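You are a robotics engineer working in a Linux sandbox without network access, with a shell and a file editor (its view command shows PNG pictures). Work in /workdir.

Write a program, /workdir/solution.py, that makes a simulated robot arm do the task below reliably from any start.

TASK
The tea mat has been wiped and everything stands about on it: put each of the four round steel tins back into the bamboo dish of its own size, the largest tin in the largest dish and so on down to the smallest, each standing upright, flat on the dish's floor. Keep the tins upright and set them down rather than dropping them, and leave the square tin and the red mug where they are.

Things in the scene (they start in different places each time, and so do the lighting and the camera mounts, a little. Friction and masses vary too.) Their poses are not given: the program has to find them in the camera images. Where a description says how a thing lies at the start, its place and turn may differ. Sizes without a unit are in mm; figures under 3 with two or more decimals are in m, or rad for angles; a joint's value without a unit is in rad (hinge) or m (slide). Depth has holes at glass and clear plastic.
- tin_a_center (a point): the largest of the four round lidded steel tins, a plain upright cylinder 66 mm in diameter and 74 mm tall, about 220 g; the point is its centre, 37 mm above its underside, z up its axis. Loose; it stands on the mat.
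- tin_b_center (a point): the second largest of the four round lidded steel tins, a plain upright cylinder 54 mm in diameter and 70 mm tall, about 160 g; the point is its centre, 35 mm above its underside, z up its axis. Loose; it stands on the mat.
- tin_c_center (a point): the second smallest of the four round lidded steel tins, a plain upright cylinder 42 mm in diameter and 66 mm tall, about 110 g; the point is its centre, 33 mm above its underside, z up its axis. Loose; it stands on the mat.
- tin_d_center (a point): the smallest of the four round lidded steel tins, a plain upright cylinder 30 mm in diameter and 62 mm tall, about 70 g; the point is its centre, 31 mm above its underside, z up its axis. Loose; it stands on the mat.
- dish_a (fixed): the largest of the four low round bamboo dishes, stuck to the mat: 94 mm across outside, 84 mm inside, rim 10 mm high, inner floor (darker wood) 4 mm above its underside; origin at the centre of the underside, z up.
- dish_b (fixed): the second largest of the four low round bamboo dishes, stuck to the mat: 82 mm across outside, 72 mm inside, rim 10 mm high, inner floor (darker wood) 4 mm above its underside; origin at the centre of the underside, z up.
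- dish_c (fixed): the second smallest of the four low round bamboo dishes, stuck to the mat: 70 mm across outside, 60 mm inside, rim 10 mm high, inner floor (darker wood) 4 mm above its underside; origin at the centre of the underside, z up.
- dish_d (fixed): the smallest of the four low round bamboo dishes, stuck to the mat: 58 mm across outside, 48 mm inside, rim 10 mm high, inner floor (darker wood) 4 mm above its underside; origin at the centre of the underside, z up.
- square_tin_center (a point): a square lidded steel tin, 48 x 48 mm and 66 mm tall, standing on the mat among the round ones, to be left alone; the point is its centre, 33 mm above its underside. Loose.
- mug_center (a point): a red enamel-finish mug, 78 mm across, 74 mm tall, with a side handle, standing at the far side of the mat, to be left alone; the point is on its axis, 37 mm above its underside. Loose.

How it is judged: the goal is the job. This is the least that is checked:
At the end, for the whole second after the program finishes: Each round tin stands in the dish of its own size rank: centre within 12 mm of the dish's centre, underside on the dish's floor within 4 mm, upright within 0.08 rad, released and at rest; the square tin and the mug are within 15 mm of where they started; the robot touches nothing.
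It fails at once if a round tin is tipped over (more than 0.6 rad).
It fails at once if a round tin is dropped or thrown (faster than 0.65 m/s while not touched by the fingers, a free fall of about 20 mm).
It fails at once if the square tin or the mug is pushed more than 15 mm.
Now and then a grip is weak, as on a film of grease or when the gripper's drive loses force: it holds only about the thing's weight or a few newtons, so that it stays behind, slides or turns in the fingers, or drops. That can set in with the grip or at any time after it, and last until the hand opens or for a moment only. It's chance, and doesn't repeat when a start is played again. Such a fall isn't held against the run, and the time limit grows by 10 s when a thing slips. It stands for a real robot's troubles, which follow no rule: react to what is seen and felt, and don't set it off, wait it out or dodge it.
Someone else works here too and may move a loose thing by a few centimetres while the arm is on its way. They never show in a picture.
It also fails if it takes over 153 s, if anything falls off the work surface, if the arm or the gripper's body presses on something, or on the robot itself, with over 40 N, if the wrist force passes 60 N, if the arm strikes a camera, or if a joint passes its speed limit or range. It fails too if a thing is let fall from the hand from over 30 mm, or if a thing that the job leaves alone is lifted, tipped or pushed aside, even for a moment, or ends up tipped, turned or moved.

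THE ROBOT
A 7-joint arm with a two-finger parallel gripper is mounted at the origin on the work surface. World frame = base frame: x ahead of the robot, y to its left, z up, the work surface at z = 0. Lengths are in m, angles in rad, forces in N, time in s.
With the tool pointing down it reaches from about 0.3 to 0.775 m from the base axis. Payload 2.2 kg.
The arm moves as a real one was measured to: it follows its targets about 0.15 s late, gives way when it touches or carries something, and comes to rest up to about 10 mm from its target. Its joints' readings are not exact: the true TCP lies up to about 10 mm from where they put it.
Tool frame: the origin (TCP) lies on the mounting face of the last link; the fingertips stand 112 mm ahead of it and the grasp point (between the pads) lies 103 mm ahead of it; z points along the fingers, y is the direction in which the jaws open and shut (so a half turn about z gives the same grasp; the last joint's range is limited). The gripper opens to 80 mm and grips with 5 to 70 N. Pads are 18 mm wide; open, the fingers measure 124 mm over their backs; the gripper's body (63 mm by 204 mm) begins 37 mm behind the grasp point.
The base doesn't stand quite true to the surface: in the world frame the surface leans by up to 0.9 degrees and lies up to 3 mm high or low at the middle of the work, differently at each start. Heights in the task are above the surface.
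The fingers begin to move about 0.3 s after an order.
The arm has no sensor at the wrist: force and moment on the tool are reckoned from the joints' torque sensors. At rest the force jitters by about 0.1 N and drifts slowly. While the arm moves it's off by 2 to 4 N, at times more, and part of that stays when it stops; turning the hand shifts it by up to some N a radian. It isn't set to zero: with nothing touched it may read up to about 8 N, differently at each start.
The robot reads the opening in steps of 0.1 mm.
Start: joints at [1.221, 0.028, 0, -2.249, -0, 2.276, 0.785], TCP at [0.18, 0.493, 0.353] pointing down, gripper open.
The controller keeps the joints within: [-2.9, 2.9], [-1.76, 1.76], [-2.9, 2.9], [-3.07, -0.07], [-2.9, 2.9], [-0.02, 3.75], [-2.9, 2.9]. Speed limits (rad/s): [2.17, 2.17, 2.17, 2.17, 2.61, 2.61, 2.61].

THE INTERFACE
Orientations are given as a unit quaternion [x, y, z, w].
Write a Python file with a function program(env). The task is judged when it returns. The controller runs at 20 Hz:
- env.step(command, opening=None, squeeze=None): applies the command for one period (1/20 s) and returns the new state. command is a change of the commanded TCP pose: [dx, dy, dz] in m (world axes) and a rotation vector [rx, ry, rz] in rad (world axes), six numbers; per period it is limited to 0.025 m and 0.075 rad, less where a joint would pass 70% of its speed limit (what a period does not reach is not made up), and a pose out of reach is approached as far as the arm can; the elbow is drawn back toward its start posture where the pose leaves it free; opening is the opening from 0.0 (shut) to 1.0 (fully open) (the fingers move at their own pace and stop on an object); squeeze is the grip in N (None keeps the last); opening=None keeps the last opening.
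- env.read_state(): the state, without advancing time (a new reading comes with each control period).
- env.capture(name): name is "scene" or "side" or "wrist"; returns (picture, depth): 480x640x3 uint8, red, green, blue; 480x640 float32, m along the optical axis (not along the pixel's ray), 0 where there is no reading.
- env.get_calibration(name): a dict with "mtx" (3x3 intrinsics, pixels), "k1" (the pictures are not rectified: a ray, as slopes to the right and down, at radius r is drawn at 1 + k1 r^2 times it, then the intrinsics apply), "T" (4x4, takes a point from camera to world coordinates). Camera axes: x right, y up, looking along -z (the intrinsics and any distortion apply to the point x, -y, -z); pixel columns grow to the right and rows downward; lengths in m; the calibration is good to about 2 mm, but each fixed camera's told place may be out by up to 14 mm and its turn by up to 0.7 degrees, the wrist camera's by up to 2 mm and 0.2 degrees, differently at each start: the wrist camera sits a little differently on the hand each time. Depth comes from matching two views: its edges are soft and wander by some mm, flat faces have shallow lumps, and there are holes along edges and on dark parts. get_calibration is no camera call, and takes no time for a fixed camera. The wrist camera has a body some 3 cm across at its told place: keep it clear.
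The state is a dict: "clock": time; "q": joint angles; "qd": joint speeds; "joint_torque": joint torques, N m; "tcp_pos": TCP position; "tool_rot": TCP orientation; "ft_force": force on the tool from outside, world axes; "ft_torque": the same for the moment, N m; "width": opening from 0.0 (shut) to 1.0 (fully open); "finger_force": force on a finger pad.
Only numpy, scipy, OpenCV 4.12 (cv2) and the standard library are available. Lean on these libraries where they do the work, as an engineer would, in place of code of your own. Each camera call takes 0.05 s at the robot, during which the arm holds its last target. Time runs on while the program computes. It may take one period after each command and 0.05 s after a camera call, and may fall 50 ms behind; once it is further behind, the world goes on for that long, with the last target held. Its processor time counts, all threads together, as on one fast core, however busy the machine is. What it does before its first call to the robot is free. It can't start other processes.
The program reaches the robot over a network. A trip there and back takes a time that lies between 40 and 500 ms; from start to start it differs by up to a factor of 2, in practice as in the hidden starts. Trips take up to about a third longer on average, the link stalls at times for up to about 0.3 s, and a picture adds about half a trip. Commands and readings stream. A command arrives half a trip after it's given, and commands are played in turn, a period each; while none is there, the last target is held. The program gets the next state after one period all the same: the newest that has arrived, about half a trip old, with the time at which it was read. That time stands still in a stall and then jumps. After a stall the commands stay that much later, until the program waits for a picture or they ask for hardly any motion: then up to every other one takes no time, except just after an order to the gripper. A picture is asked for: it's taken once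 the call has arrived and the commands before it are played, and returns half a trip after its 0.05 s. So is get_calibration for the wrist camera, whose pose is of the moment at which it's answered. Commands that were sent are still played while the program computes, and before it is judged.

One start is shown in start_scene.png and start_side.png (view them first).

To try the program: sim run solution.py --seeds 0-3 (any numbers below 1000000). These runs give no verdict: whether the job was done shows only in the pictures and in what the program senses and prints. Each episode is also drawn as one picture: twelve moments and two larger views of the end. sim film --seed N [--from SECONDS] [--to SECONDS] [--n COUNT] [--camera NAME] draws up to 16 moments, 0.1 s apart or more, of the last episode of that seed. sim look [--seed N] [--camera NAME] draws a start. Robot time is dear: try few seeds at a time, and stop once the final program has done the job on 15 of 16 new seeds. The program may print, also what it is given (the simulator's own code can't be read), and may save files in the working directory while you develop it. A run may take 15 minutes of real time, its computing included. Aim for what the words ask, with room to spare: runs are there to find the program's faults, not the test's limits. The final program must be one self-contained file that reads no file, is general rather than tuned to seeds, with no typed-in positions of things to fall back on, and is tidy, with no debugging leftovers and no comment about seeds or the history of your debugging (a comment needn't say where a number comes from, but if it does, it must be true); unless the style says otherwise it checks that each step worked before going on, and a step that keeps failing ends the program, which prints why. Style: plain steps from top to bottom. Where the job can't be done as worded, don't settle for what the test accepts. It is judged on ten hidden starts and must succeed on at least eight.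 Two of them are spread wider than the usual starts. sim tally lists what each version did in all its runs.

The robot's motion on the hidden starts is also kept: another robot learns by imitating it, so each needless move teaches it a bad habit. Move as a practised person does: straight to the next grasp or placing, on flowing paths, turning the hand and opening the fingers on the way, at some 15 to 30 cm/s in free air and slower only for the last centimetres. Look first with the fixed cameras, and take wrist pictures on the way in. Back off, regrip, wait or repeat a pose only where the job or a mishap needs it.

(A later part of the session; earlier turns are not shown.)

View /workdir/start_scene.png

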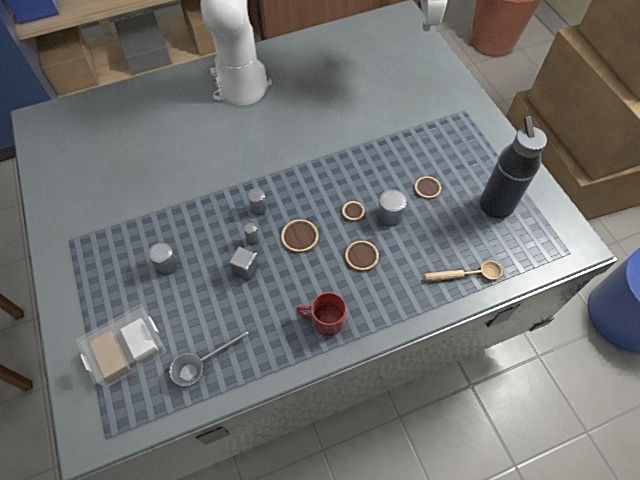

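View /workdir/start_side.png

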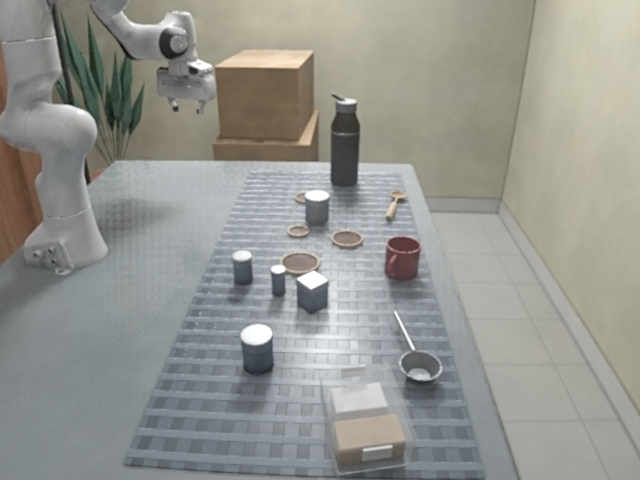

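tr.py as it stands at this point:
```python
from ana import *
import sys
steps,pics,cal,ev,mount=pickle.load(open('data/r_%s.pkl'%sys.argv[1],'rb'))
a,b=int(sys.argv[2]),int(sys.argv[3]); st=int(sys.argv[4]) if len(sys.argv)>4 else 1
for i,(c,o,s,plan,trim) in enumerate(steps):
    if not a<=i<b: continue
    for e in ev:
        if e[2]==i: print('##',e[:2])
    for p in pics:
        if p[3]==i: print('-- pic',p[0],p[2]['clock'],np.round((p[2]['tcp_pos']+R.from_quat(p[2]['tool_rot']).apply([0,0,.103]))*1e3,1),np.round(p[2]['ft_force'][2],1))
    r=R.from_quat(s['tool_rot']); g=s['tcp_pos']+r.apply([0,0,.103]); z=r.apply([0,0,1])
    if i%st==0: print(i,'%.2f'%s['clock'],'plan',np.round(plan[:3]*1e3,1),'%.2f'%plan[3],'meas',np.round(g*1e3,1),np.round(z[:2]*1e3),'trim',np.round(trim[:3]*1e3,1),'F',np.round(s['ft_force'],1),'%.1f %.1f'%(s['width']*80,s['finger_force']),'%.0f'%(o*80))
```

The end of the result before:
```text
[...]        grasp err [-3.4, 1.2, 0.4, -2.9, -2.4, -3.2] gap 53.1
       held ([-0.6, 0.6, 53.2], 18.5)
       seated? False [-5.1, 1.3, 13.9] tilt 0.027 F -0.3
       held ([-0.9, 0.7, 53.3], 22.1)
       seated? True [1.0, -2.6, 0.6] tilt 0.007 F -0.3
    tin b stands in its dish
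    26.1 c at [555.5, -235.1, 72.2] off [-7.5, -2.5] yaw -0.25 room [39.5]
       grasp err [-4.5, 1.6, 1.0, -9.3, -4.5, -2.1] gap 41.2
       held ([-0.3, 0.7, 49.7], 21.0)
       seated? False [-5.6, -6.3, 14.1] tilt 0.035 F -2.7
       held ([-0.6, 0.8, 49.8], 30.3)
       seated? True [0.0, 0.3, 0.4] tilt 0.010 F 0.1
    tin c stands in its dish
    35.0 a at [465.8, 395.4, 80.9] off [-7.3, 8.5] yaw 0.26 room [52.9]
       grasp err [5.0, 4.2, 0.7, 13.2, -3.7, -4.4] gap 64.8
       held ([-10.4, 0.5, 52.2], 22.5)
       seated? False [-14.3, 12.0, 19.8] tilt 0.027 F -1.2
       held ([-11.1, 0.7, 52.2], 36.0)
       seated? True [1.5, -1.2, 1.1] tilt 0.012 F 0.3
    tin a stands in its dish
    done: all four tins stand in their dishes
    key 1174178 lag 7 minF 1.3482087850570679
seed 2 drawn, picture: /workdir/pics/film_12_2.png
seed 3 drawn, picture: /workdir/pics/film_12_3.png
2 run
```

```bash
cd /workdir; cat > evs.py <<'E'
import pickle,sys
steps,pics,cal,ev,mount=pickle.load(open('data/r_%s.pkl'%sys.argv[1],'rb'))
print([(e[0],e[1],e[2],round(e[4],1)) for e in ev if e[0] not in('is_seated','tin_in_hand')])
E
python3 evs.py 1186228;python3 evs.py 1174178; python3 tr.py 1174178 25 150
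```

```text
[('reach_over', ['c'], 0, 0.6), ('grasp', ['c'], 44, 3.2), ('carry', ['c'], 71, 5.0), ('set_down', ['c'], 104, 6.7), ('let_go', ['c'], 126, 8.2), ('reach_over', ['b'], 130, 8.8), ('grasp', ['b'], 160, 10.8), ('carry', ['b'], 186, 12.5), ('set_down', ['b'], 214, 13.9), ('let_go', ['b'], 235, 15.4), ('reach_over', ['a'], 239, 16.1), ('grasp', ['a'], 268, 17.9), ('carry', ['a'], 292, 19.6), ('set_down', ['a'], 319, 20.9), ('let_go', ['a'], 341, 22.5), ('reach_over', ['d'], 345, 23.1), ('grasp', ['d'], 379, 25.2), ('carry', ['d'], 405, 27.0), ('find_again', ['d'], 423, 27.9), ('reach_over', ['d'], 449, 29.7), ('grasp', ['d'], 472, 31.3), ('carry', ['d'], 498, 33.0), ('set_down', ['d'], 537, 35.0), ('let_go', ['d'], 562, 36.7)]
[('reach_over', ['a'], 0, 0.6), ('grasp', ['a'], 56, 4.2), ('carry', ['a'], 78, 5.8), ('find_again', ['a'], 98, 6.8), ('reach_over', ['d'], 138, 9.3), ('grasp', ['d'], 160, 10.8), ('carry', ['d'], 186, 12.6), ('set_down', ['d'], 221, 14.3), ('let_go', ['d'], 244, 15.9), ('reach_over', ['b'], 248, 16.6), ('grasp', ['b'], 288, 19.0), ('carry', ['b'], 313, 20.7), ('set_down', ['b'], 339, 22.0), ('let_go', ['b'], 360, 23.5), ('reach_over', ['c'], 364, 24.2), ('grasp', ['c'], 394, 26.1), ('carry', ['c'], 421, 27.9), ('set_down', ['c'], 465, 30.1), ('let_go', ['c'], 487, 31.6), ('reach_over', ['a'], 491, 32.3), ('grasp', ['a'], 537, 35.0), ('carry', ['a'], 560, 36.6), ('set_down', ['a'], 612, 39.2), ('let_go', ['a'], 636, 40.9)]
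25 1.87 plan [451.1 381.7 152.1] 0.99 meas [357.  416.1 189.9] [ 13. -14.] trim [0. 0. 0.] F [ 1.5 -0.3 -0.4] 80.0 0.0 80
26 1.90 plan [456.8 379.4 146.7] 0.99 meas [365.3 412.5 187. ] [ 13. -14.] trim [0. 0. 0.] F [ 0.7 -0.  -0.5] 80.0 0.0 80
27 1.96 plan [460.  378.1 141.4] 0.99 meas [379.7 406.2 181.9] [ 13. -15.] trim [0. 0. 0.] F [ 1.6 -1.7 -0.7] 80.0 0.0 80
28 2.02 plan [461.3 377.6 136.6] 0.99 meas [394.1 399.8 176.8] [ 12. -15.] trim [0. 0. 0.] F [ 1.1  0.2 -0.3] 80.0 0.0 80
29 2.07 plan [461.5 377.4 132.8] 0.99 meas [406.3 394.6 172.4] [ 12. -15.] trim [0. 0. 0.] F [ 1.3 -0.2 -0.8] 80.0 0.0 80
30 2.11 plan [461.5 377.4 130.1] 0.99 meas [416.3 390.3 168.9] [ 12. -15.] trim [0. 0. 0.] F [ 0.1 -0.4 -0.3] 80.0 0.0 80
31 2.17 plan [461.5 377.4 128.5] 0.99 meas [429.8 384.6 163.9] [ 12. -15.] trim [0. 0. 0.] F [ 0.1 -1.2  0.7] 80.0 0.0 80
32 2.22 plan [461.5 377.4 127.6] 0.99 meas [440.4 380.1 159.4] [ 12. -15.] trim [0. 0. 0.] F [0.9 0.9 0.1] 80.0 0.0 80
33 2.27 plan [461.5 377.4 127.2] 0.99 meas [449.6 376.3 154.4] [ 11. -15.] trim [0. 0. 0.] F [1.6 0.1 0.9] 80.0 0.0 80
34 2.32 plan [461.5 377.4 127. ] 0.99 meas [456.7 373.3 148.9] [ 10. -16.] trim [0. 0. 0.] F [ 1.5 -1.3  0.7] 80.0 0.0 80
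35 2.37 plan [461.5 377.4 127. ] 0.99 meas [461.4 371.6 143. ] [  9. -18.] trim [0. 0. 0.] F [ 2.1 -1.  -0.1] 80.0 0.0 80
36 2.41 plan [461.5 377.4 127. ] 0.99 meas [463.5 371.2 138.1] [  8. -19.] trim [0. 0. 0.] F [ 2.2 -1.8  0.3] 80.0 0.0 80
37 2.47 plan [461.5 377.4 127. ] 0.99 meas [464.2 372.1 131.7] [  7. -21.] trim [0. 0. 0.] F [ 2.3 -1.1 -1.1] 80.0 0.0 80
-- pic wrist 2.9083 [463.3 377.  123.7] 0.1
38 2.95 plan [461.4 377.8 127.1] 0.98 meas [463.4 376.9 123.7] [  6. -14.] trim [0. 0. 0.] F [ 0.9 -0.8 -0. ] 80.0 0.0 80
39 3.00 plan [460.9 379.2 127.8] 0.98 meas [463.4 376.9 123.7] [  5. -14.] trim [0. 0. 0.] F [ 0.9 -0.9 -0. ] 80.0 0.0 80
40 3.05 plan [459.6 382.6 129.2] 0.97 meas [463.3 377.  123.6] [  5. -14.] trim [0. 0. 0.] F [ 1.  -0.8  0.1] 80.0 0.0 80
41 3.10 plan [457.5 388.2 131.5] 0.95 meas [463.2 377.2 123.6] [  5. -14.] trim [0. 0. 0.] F [ 1.  -0.9 -0. ] 80.0 0.0 80
42 3.15 plan [454.8 395.2 133.6] 0.93 meas [463.1 377.3 123.6] [  5. -14.] trim [0. 0. 0.] F [ 1.1 -0.9  0.1] 80.0 0.0 80
43 3.21 plan [452.2 402.2 134.6] 0.91 meas [463.  377.4 123.6] [  5. -13.] trim [0. 0. 0.] F [ 1.2 -0.9  0. ] 80.0 0.0 80
44 3.25 plan [450.1 407.7 133.7] 0.90 meas [463.  377.4 123.6] [  5. -13.] trim [0. 0. 0.] F [ 1.2 -1.   0.1] 80.0 0.0 80
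45 3.31 plan [448.9 410.9 130.9] 0.89 meas [463.  377.4 123.6] [  5. -13.] trim [0. 0. 0.] F [ 1.2 -1.2  0.1] 80.0 0.0 80
46 3.36 plan [448.4 412.2 127.1] 0.88 meas [462.8 377.9 123.7] [  5. -13.] trim [0. 0. 0.] F [ 1.3 -1.7 -0.3] 80.0 0.0 80
47 3.41 plan [448.3 412.5 123.4] 0.88 meas [462.6 379.4 124.3] [  6. -11.] trim [0. 0. 0.] F [ 1.1 -2.3 -0.5] 80.0 0.0 80
48 3.46 plan [448.3 412.5 120.7] 0.88 meas [462.1 382.4 125.5] [ 7. -8.] trim [0. 0. 0.] F [ 1.4 -2.5 -0.4] 80.0 0.0 80
49 3.51 plan [448.3 412.5 119. ] 0.88 meas [460.9 387.4 127.3] [ 9. -2.] trim [0. 0. 0.] F [ 2.6 -2.5 -0.2] 80.0 0.0 80
50 3.56 plan [448.3 412.5 118.1] 0.88 meas [458.8 394.  129.3] [12.  4.] trim [0. 0. 0.] F [ 1.7 -0.8  0.1] 80.0 0.0 80
51 3.61 plan [448.3 412.5 117.6] 0.88 meas [455.6 401.2 131.2] [15.  9.] trim [0. 0. 0.] F [1.5 0.3 0.1] 80.0 0.0 80
52 3.66 plan [448.3 412.5 117.5] 0.88 meas [451.8 407.7 132.1] [18. 13.] trim [0. 0. 0.] F [ 0.1 -0.3  0.2] 80.0 0.0 80
53 3.71 plan [448.3 412.5 117.4] 0.88 meas [448.4 412.3 131.5] [19. 15.] trim [0. 0. 0.] F [-1.   0.2  0.3] 80.0 0.0 80
54 3.75 plan [448.3 412.5 117.4] 0.88 meas [446.5 414.5 129.8] [20. 16.] trim [0. 0. 0.] F [-0.2  1.6  0.8] 80.0 0.0 80
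55 3.81 plan [448.3 412.5 117.4] 0.88 meas [445.8 415.4 125.9] [21. 15.] trim [0. 0. 0.] F [0.  1.3 0.6] 80.0 0.0 80
## ('grasp', ['a'])
-- pic wrist 4.25 [449.3 414.3 115. ] 0.4
56 4.30 plan [449.2 414.4 114.8] 0.89 meas [449.3 414.4 115. ] [27. 15.] trim [-1.  -1.8  2.4] F [0.7 0.8 0.3] 80.0 0.0 80
57 4.35 plan [449.1 414.5 114. ] 0.89 meas [449.3 414.4 115. ] [27. 15.] trim [-1.  -1.8  2.4] F [0.5 0.7 0.2] 80.0 0.0 80
58 4.39 plan [448.9 414.7 112. ] 0.89 meas [449.3 414.4 115. ] [27. 15.] trim [-1.  -1.8  2.4] F [0.5 0.6 0.3] 80.0 0.0 80
59 4.44 plan [448.7 414.9 108.6] 0.89 meas [449.3 414.4 115. ] [27. 15.] trim [-1.  -1.8  2.4] F [0.6 0.6 0.4] 80.0 0.0 80
60 4.49 plan [448.4 415.2 103.6] 0.89 meas [449.3 414.4 115. ] [27. 15.] trim [-1.  -1.8  2.4] F [0.5 0.6 0.4] 80.0 0.0 80
61 4.55 plan [448.1 415.4  97.5] 0.89 meas [449.3 414.4 115. ] [27. 15.] trim [-1.  -1.8  2.4] F [0.5 0.6 0.4] 80.0 0.0 80
62 4.60 plan [448.  415.5  90.7] 0.89 meas [449.3 414.4 115. ] [27. 15.] trim [-1.  -1.8  2.4] F [0.6 0.6 0.5] 80.0 0.0 80
63 4.65 plan [447.9 415.6  83.7] 0.89 meas [449.3 414.4 115. ] [27. 14.] trim [-1.  -1.8  2.4] F [0.5 0.8 0.4] 80.0 0.0 80
64 4.69 plan [447.9 415.6  76.9] 0.89 meas [449.3 414.4 115. ] [27. 14.] trim [-1.  -1.8  2.4] F [0.5 0.7 0.4] 80.0 0.0 80
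65 4.75 plan [447.9 415.6  70.9] 0.89 meas [449.3 414.3 114.8] [27. 13.] trim [-1.  -1.8  2.4] F [0.6 0.7 0.7] 80.0 0.0 80
66 4.80 plan [447.9 415.6  66.1] 0.89 meas [449.  414.3 113.9] [28. 12.] trim [-1.1 -1.8  2.4] F [0.6 1.1 1.3] 80.0 0.0 80
67 4.85 plan [447.9 415.6  62.8] 0.89 meas [448.7 414.4 111.8] [28. 11.] trim [-1.1 -1.7  2.4] F [0.7 1.5 2.1] 80.0 0.0 80
68 4.88 plan [447.9 415.6  60.9] 0.89 meas [448.4 414.4 109.4] [29. 10.] trim [-1.1 -1.7  2.4] F [0.7 1.3 2.3] 80.0 0.0 80
69 4.95 plan [447.9 415.6  60.2] 0.89 meas [447.4 414.2 102.4] [30.  8.] trim [-1.2 -1.6  2.4] F [-0.1  0.2  1. ] 80.0 0.0 80
70 5.00 plan [447.9 415.6  60. ] 0.89 meas [446.7 414.   95.7] [30.  7.] trim [-1.1 -1.5  2.4] F [0.  0.1 0. ] 80.0 0.0 80
71 5.04 plan [447.9 415.6  60. ] 0.89 meas [446.2 413.8  89.5] [31.  6.] trim [-1.1 -1.5  2.4] F [1.6 0.  0. ] 80.0 0.0 0
-- pic scene 5.4833 [448.1 415.1  59.3] 0.0
72 5.54 plan [447.9 415.6  60. ] 0.89 meas [448.6 415.5  59.7] [40.  9.] trim [-1.1 -1.5  2.4] F [ 2.   0.2 -0.5] 80.0 0.0 0
73 5.59 plan [447.9 415.6  60. ] 0.89 meas [448.7 415.7  59.9] [41.  9.] trim [-1.1 -1.5  2.4] F [ 2.   0.2 -0.5] 79.3 0.0 0
74 5.64 plan [447.9 415.6  60. ] 0.89 meas [448.7 415.6  59.9] [41.  9.] trim [-1.1 -1.5  2.4] F [ 1.9  0.  -0.6] 75.9 0.0 0
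75 5.69 plan [447.9 415.6  60. ] 0.89 meas [448.7 415.7  59.9] [41. 10.] trim [-1.1 -1.5  2.4] F [ 2.   0.2 -0.6] 71.6 0.0 0
76 5.73 plan [447.9 415.6  60. ] 0.89 meas [448.6 415.7  59.8] [41. 10.] trim [-1.1 -1.5  2.4] F [ 2.1  0.4 -0.3] 67.6 0.1 0
77 5.78 plan [447.9 415.6  60. ] 0.89 meas [448.5 415.9  59.8] [40. 10.] trim [-1.1 -1.5  2.4] F [ 2.5  0.  -0.8] 65.1 35.0 0
## ('carry', ['a'])
78 5.83 plan [446.8 414.1  62.7] 0.88 meas [448.5 415.8  59.8] [40. 10.] trim [0. 0. 0.] F [ 2.3  0.2 -0.5] 65.1 35.0 0
79 5.89 plan [446.8 414.1  63.9] 0.88 meas [448.5 415.8  59.8] [40. 10.] trim [0. 0. 0.] F [ 2.2  0.3 -0.4] 65.1 35.0 0
80 5.93 plan [446.8 414.1  66.7] 0.88 meas [448.5 415.8  59.8] [40. 10.] trim [0. 0. 0.] F [ 2.2  0.2 -0.1] 65.1 35.0 0
81 5.98 plan [446.9 413.9  71.6] 0.88 meas [448.5 415.8  59.8] [40.  9.] trim [0. 0. 0.] F [2.  0.1 0.7] 65.2 23.6 0
82 6.03 plan [447.3 413.2  78.2] 0.88 meas [448.5 415.9  59.8] [40.  9.] trim [0. 0. 0.] F [ 1.7 -0.1  1.3] 65.2 19.7 0
83 6.08 plan [448.5 410.9  85.3] 0.88 meas [448.5 415.8  59.8] [40.  9.] trim [0. 0. 0.] F [ 1.7 -0.1  1.3] 65.2 19.3 0
84 6.14 plan [450.9 406.4  91.5] 0.88 meas [448.5 415.8  59.8] [40.  9.] trim [0. 0. 0.] F [ 1.7 -0.1  1.4] 65.2 19.2 0
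85 6.19 plan [454.7 399.2  96. ] 0.87 meas [448.5 415.9  59.7] [40.  9.] trim [0. 0. 0.] F [ 1.6 -0.1  1.4] 65.2 19.2 0
86 6.24 plan [459.8 389.5  98.6] 0.86 meas [448.5 415.9  59.8] [41.  9.] trim [0. 0. 0.] F [ 1.6 -0.1  0.6] 65.2 19.2 0
87 6.29 plan [465.9 378.2  99.8] 0.85 meas [448.7 416.   60. ] [41.  9.] trim [0. 0. 0.] F [ 2.  -0.  -2.4] 65.2 19.2 0
88 6.34 plan [472.3 366.  100.5] 0.84 meas [449.  416.2  60.9] [42. 10.] trim [0. 0. 0.] F [ 1.9  0.2 -3.5] 65.2 19.2 0
89 6.39 plan [478.9 353.7 101. ] 0.83 meas [449.6 416.4  63.7] [44. 10.] trim [0. 0. 0.] F [ 1.7  1.  -3.9] 65.2 19.2 0
90 6.44 plan [485.5 341.3 101.5] 0.82 meas [450.3 416.2  68.6] [44. 11.] trim [0. 0. 0.] F [ 1.1  1.3 -2.9] 65.2 19.2 0
91 6.49 plan [492. 329. 102.] 0.81 meas [451.4 414.8  75.4] [44. 11.] trim [0. 0. 0.] F [ 0.6  1.7 -2.5] 65.2 19.2 0
92 6.54 plan [498.6 316.6 102.5] 0.80 meas [453.2 411.4  83. ] [43. 12.] trim [0. 0. 0.] F [ 0.1  2.9 -0.8] 64.9 19.2 0
93 6.59 plan [505.2 304.3 103. ] 0.79 meas [456.4 405.3  90.3] [43. 12.] trim [0. 0. 0.] F [-0.9  4.5  1.8] 62.7 1.3 0
94 6.64 plan [511.7 291.9 103.4] 0.78 meas [461.2 396.   96.3] [44. 12.] trim [0. 0. 0.] F [0.3 3.5 1.9] 52.7 0.0 0
95 6.69 plan [516.7 282.6 103.8] 0.77 meas [467.6 383.6 100.5] [46. 12.] trim [0. 0. 0.] F [-0.2  2.3  2.3] 42.8 0.0 0
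96 6.73 plan [520.  276.5 104.1] 0.76 meas [473.3 371.3 102.3] [46.  9.] trim [0. 0. 0.] F [0.5 1.5 1.8] 34.5 0.0 0
97 6.79 plan [521.6 273.4 104.2] 0.76 meas [481.4 353.  102.9] [44.  4.] trim [0. 0. 0.] F [0.5 0.4 0.1] 22.9 0.0 0
## ('find_again', ['a'])
98 6.83 plan [521.6 273.4 104.2] 0.76 meas [487.2 340.2 102.6] [42.  0.] trim [0. 0. 0.] F [-0.6 -0.6 -0.1] 14.6 0.0 80
99 6.89 plan [521.6 273.4 104.2] 0.76 meas [495.  323.6 101.8] [41. -3.] trim [0. 0. 0.] F [ 1.1  0.2 -0.8] 4.8 0.0 80
100 6.94 plan [521.6 273.4 104.2] 0.76 meas [501.5 310.6 101.3] [41. -5.] trim [0. 0. 0.] F [ 0.4 -0.5 -0.2] 1.6 0.0 80
101 6.98 plan [521.6 273.4 104.2] 0.76 meas [506.7 300.5 101. ] [42. -6.] trim [0. 0. 0.] F [ 1.8 -1.3  0.5] 0.7 0.0 80
102 7.03 plan [521.6 273.4 104.2] 0.76 meas [512.3 289.4 101. ] [43. -7.] trim [0. 0. 0.] F [ 1.2 -1.6  0.6] 0.4 0.0 80
103 7.08 plan [521.6 273.4 104.2] 0.76 meas [517.1 280.  101.3] [43. -7.] trim [0. 0. 0.] F [ 1.5 -2.2  0.7] 0.4 0.0 80
104 7.14 plan [521.6 273.4 104.2] 0.76 meas [521.3 271.8 101.8] [43. -8.] trim [0. 0. 0.] F [ 2.  -2.4 -0.6] 0.4 0.0 80
105 7.18 plan [521.6 273.4 104.2] 0.76 meas [523.2 268.1 102.2] [44. -8.] trim [0. 0. 0.] F [ 2.1 -1.9  0.2] 0.4 0.0 80
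106 7.23 plan [521.6 273.4 104.2] 0.76 meas [524.  266.4 102.7] [44. -7.] trim [0. 0. 0.] F [ 2.9 -1.7  0. ] 0.4 0.0 80
107 7.29 plan [521.6 273.4 104.2] 0.76 meas [523.5 267.1 102.9] [44. -7.] trim [0. 0. 0.] F [ 2.  -1.3 -0.1] 0.4 0.0 80
108 7.32 plan [521.6 273.4 104.2] 0.76 meas [523.  268.1 103. ] [44. -6.] trim [0. 0. 0.] F [ 1.6 -0.8 -0.4] 0.4 0.0 80
109 7.32 plan [521.6 273.4 104.2] 0.76 meas [523.  268.1 103. ] [44. -6.] trim [0. 0. 0.] F [ 1.6 -0.8 -0.4] 0.4 0.0 80
110 7.42 plan [521.6 273.4 104.2] 0.76 meas [520.9 271.6 102.8] [42. -3.] trim [0. 0. 0.] F [ 1.1 -0.5 -0.4] 3.8 0.0 80
111 7.49 plan [521.6 273.4 104.2] 0.76 meas [520.4 272.2 102.7] [41. -3.] trim [0. 0. 0.] F [ 1.  -1.  -0.6] 9.7 0.0 80
112 7.53 plan [521.6 273.4 104.2] 0.76 meas [520.4 272.2 102.7] [41. -3.] trim [0. 0. 0.] F [ 1.4 -1.3 -0.6] 13.7 0.0 80
113 7.59 plan [521.6 273.4 104.2] 0.76 meas [520.4 272.2 102.7] [41. -3.] trim [0. 0. 0.] F [ 1.3 -1.3 -0.5] 19.3 0.0 80
114 7.64 plan [521.6 273.4 104.2] 0.76 meas [520.4 272.2 102.7] [41. -3.] trim [0. 0. 0.] F [ 1.3 -1.3 -0.6] 24.3 0.0 80
115 7.69 plan [521.6 273.4 104.2] 0.76 meas [520.4 272.2 102.7] [41. -3.] trim [0. 0. 0.] F [ 1.3 -1.2 -0.6] 29.2 0.0 80
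116 7.74 plan [521.6 273.4 104.2] 0.76 meas [520.4 272.2 102.7] [41. -3.] trim [0. 0. 0.] F [ 1.3 -1.2 -0.6] 34.2 0.0 80
117 7.79 plan [521.6 273.4 104.2] 0.76 meas [520.5 272.1 102.7] [41. -3.] trim [0. 0. 0.] F [ 1.2 -1.1 -0.6] 39.2 0.0 80
118 7.84 plan [521.6 273.4 104.2] 0.76 meas [520.5 272.1 102.7] [41. -3.] trim [0. 0. 0.] F [ 1.3 -1.2 -0.6] 44.1 0.0 80
119 7.89 plan [521.6 273.4 104.2] 0.76 meas [520.5 272.1 102.7] [41. -3.] trim [0. 0. 0.] F [ 1.3 -1.2 -0.6] 49.1 0.0 80
120 7.94 plan [521.6 273.4 104.2] 0.76 meas [520.5 272.1 102.7] [41. -2.] trim [0. 0. 0.] F [ 1.4 -1.2 -0.4] 54.1 0.0 80
121 7.98 plan [521.6 273.4 104.2] 0.76 meas [520.5 272.1 102.6] [41. -2.] trim [0. 0. 0.] F [ 1.3 -1.1 -0.6] 58.2 0.0 80
122 8.03 plan [521.6 273.4 104.2] 0.76 meas [520.4 272.1 102.6] [40. -2.] trim [0. 0. 0.] F [ 1.4 -1.2 -0.4] 63.2 0.0 80
123 8.09 plan [521.6 273.4 104.2] 0.76 meas [520.4 272.2 102.6] [40. -1.] trim [0. 0. 0.] F [ 1.3 -1.2 -0.4] 69.0 0.0 80
124 8.14 plan [521.6 273.4 104.2] 0.76 meas [520.3 272.2 102.5] [40. -1.] trim [0. 0. 0.] F [ 1.2 -1.2 -0.5] 73.9 0.0 80
125 8.19 plan [521.6 273.4 104.2] 0.76 meas [520.3 272.3 102.5] [40. -0.] trim [0. 0. 0.] F [ 1.3 -1.4 -0.6] 77.8 0.0 80
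126 8.23 plan [521.6 273.4 104.5] 0.76 meas [520.3 272.3 102.5] [39.  0.] trim [0. 0. 0.] F [ 1.3 -1.3 -0.6] 79.2 0.0 80
127 8.29 plan [521.6 273.4 106.2] 0.76 meas [520.3 272.3 102.5] [39.  1.] trim [0. 0. 0.] F [ 1.3 -1.2 -0.6] 79.7 0.0 80
128 8.33 plan [521.6 273.4 110.1] 0.76 meas [520.2 272.4 102.5] [39.  1.] trim [0. 0. 0.] F [ 1.4 -1.4 -0.6] 79.8 0.0 80
129 8.38 plan [521.6 273.4 116.6] 0.76 meas [520.2 272.4 102.5] [39.  2.] trim [0. 0. 0.] F [ 1.4 -1.4 -0.5] 80.0 0.0 80
130 8.44 plan [521.6 273.4 124.7] 0.76 meas [520.2 272.5 102.5] [38.  2.] trim [0. 0. 0.] F [ 1.3 -1.3 -0.6] 80.0 0.0 80
131 8.49 plan [521.6 273.4 132.7] 0.76 meas [520.2 272.5 102.5] [38.  3.] trim [0. 0. 0.] F [ 1.2 -1.4 -0.7] 80.0 0.0 80
132 8.54 plan [521.6 273.4 139. ] 0.76 meas [520.2 272.5 102.5] [38.  3.] trim [0. 0. 0.] F [ 1.2 -1.4 -0.8] 80.0 0.0 80
133 8.58 plan [521.6 273.4 142.7] 0.76 meas [520.2 272.6 102.5] [38.  3.] trim [0. 0. 0.] F [ 1.4 -1.2 -0.9] 80.0 0.0 80
134 8.64 plan [521.6 273.4 144.2] 0.76 meas [520.1 272.6 102.6] [38.  4.] trim [0. 0. 0.] F [ 1.2 -1.2 -1.1] 80.0 0.0 80
135 8.69 plan [521.6 273.4 144.5] 0.76 meas [520.3 272.8 103.1] [38.  5.] trim [0. 0. 0.] F [ 1.  -1.1 -1.3] 80.0 0.0 80
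136 8.74 plan [521.6 273.4 144.5] 0.76 meas [520.7 273.1 104.5] [40.  6.] trim [0. 0. 0.] F [ 0.4 -0.2 -1.9] 80.0 0.0 80
137 8.79 plan [521.6 273.4 144.5] 0.76 meas [521.4 273.6 107.4] [43.  9.] trim [0. 0. 0.] F [ 0.8 -0.2 -2.1] 80.0 0.0 80
## ('reach_over', ['d'])
-- pic wrist 9.2667 [518.3 272.8 147.8] 0.1
138 9.32 plan [521.3 273.2 144.5] 0.76 meas [517.5 272.3 146.9] [34. 13.] trim [0. 0. 0.] F [0.6 0.2 0. ] 80.0 0.0 80
139 9.38 plan [519.8 272.4 144.4] 0.76 meas [517.  272.2 146.5] [34. 13.] trim [0. 0. 0.] F [ 0.4  0.2 -0.1] 80.0 0.0 80
140 9.43 plan [516.3 270.5 144.2] 0.75 meas [517.  272.2 146.5] [33. 13.] trim [0. 0. 0.] F [0.5 0.2 0.3] 80.0 0.0 80
141 9.47 plan [510.2 267.2 143.9] 0.74 meas [517.  272.2 146.5] [33. 13.] trim [0. 0. 0.] F [0.5 0.2 0.1] 80.0 0.0 80
142 9.53 plan [501.4 262.4 143.5] 0.73 meas [517.  272.2 146.5] [34. 13.] trim [0. 0. 0.] F [0.5 0.2 0.3] 80.0 0.0 80
143 9.57 plan [490.5 256.5 142.9] 0.71 meas [517.  272.2 146.5] [34. 13.] trim [0. 0. 0.] F [0.6 0.2 0.3] 80.0 0.0 80
144 9.62 plan [478.6 250.  142.3] 0.69 meas [517.  272.2 146.5] [33. 13.] trim [0. 0. 0.] F [0.6 0.3 0.2] 80.0 0.0 80
145 9.68 plan [466.5 243.5 141.5] 0.67 meas [517.  272.2 146.5] [33. 13.] trim [0. 0. 0.] F [0.7 0.3 0.4] 80.0 0.0 80
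146 9.72 plan [455.5 237.5 140.3] 0.66 meas [516.7 272.1 146.2] [33. 12.] trim [0. 0. 0.] F [1.1 0.3 0.8] 80.0 0.0 80
147 9.78 plan [446.3 232.5 138. ] 0.64 meas [515.9 271.4 145.3] [31. 11.] trim [0. 0. 0.] F [1.4 0.7 1. ] 80.0 0.0 80
148 9.82 plan [439.6 228.9 134.7] 0.63 meas [513.8 270.  143.5] [27.  9.] trim [0. 0. 0.] F [2.1 0.7 0.7] 80.0 0.0 60
149 9.87 plan [435.6 226.7 130.4] 0.62 meas [510.9 268.2 141.5] [24.  8.] trim [0. 0. 0.] F [1.8 0.7 0.1] 80.0 0.0 60
```

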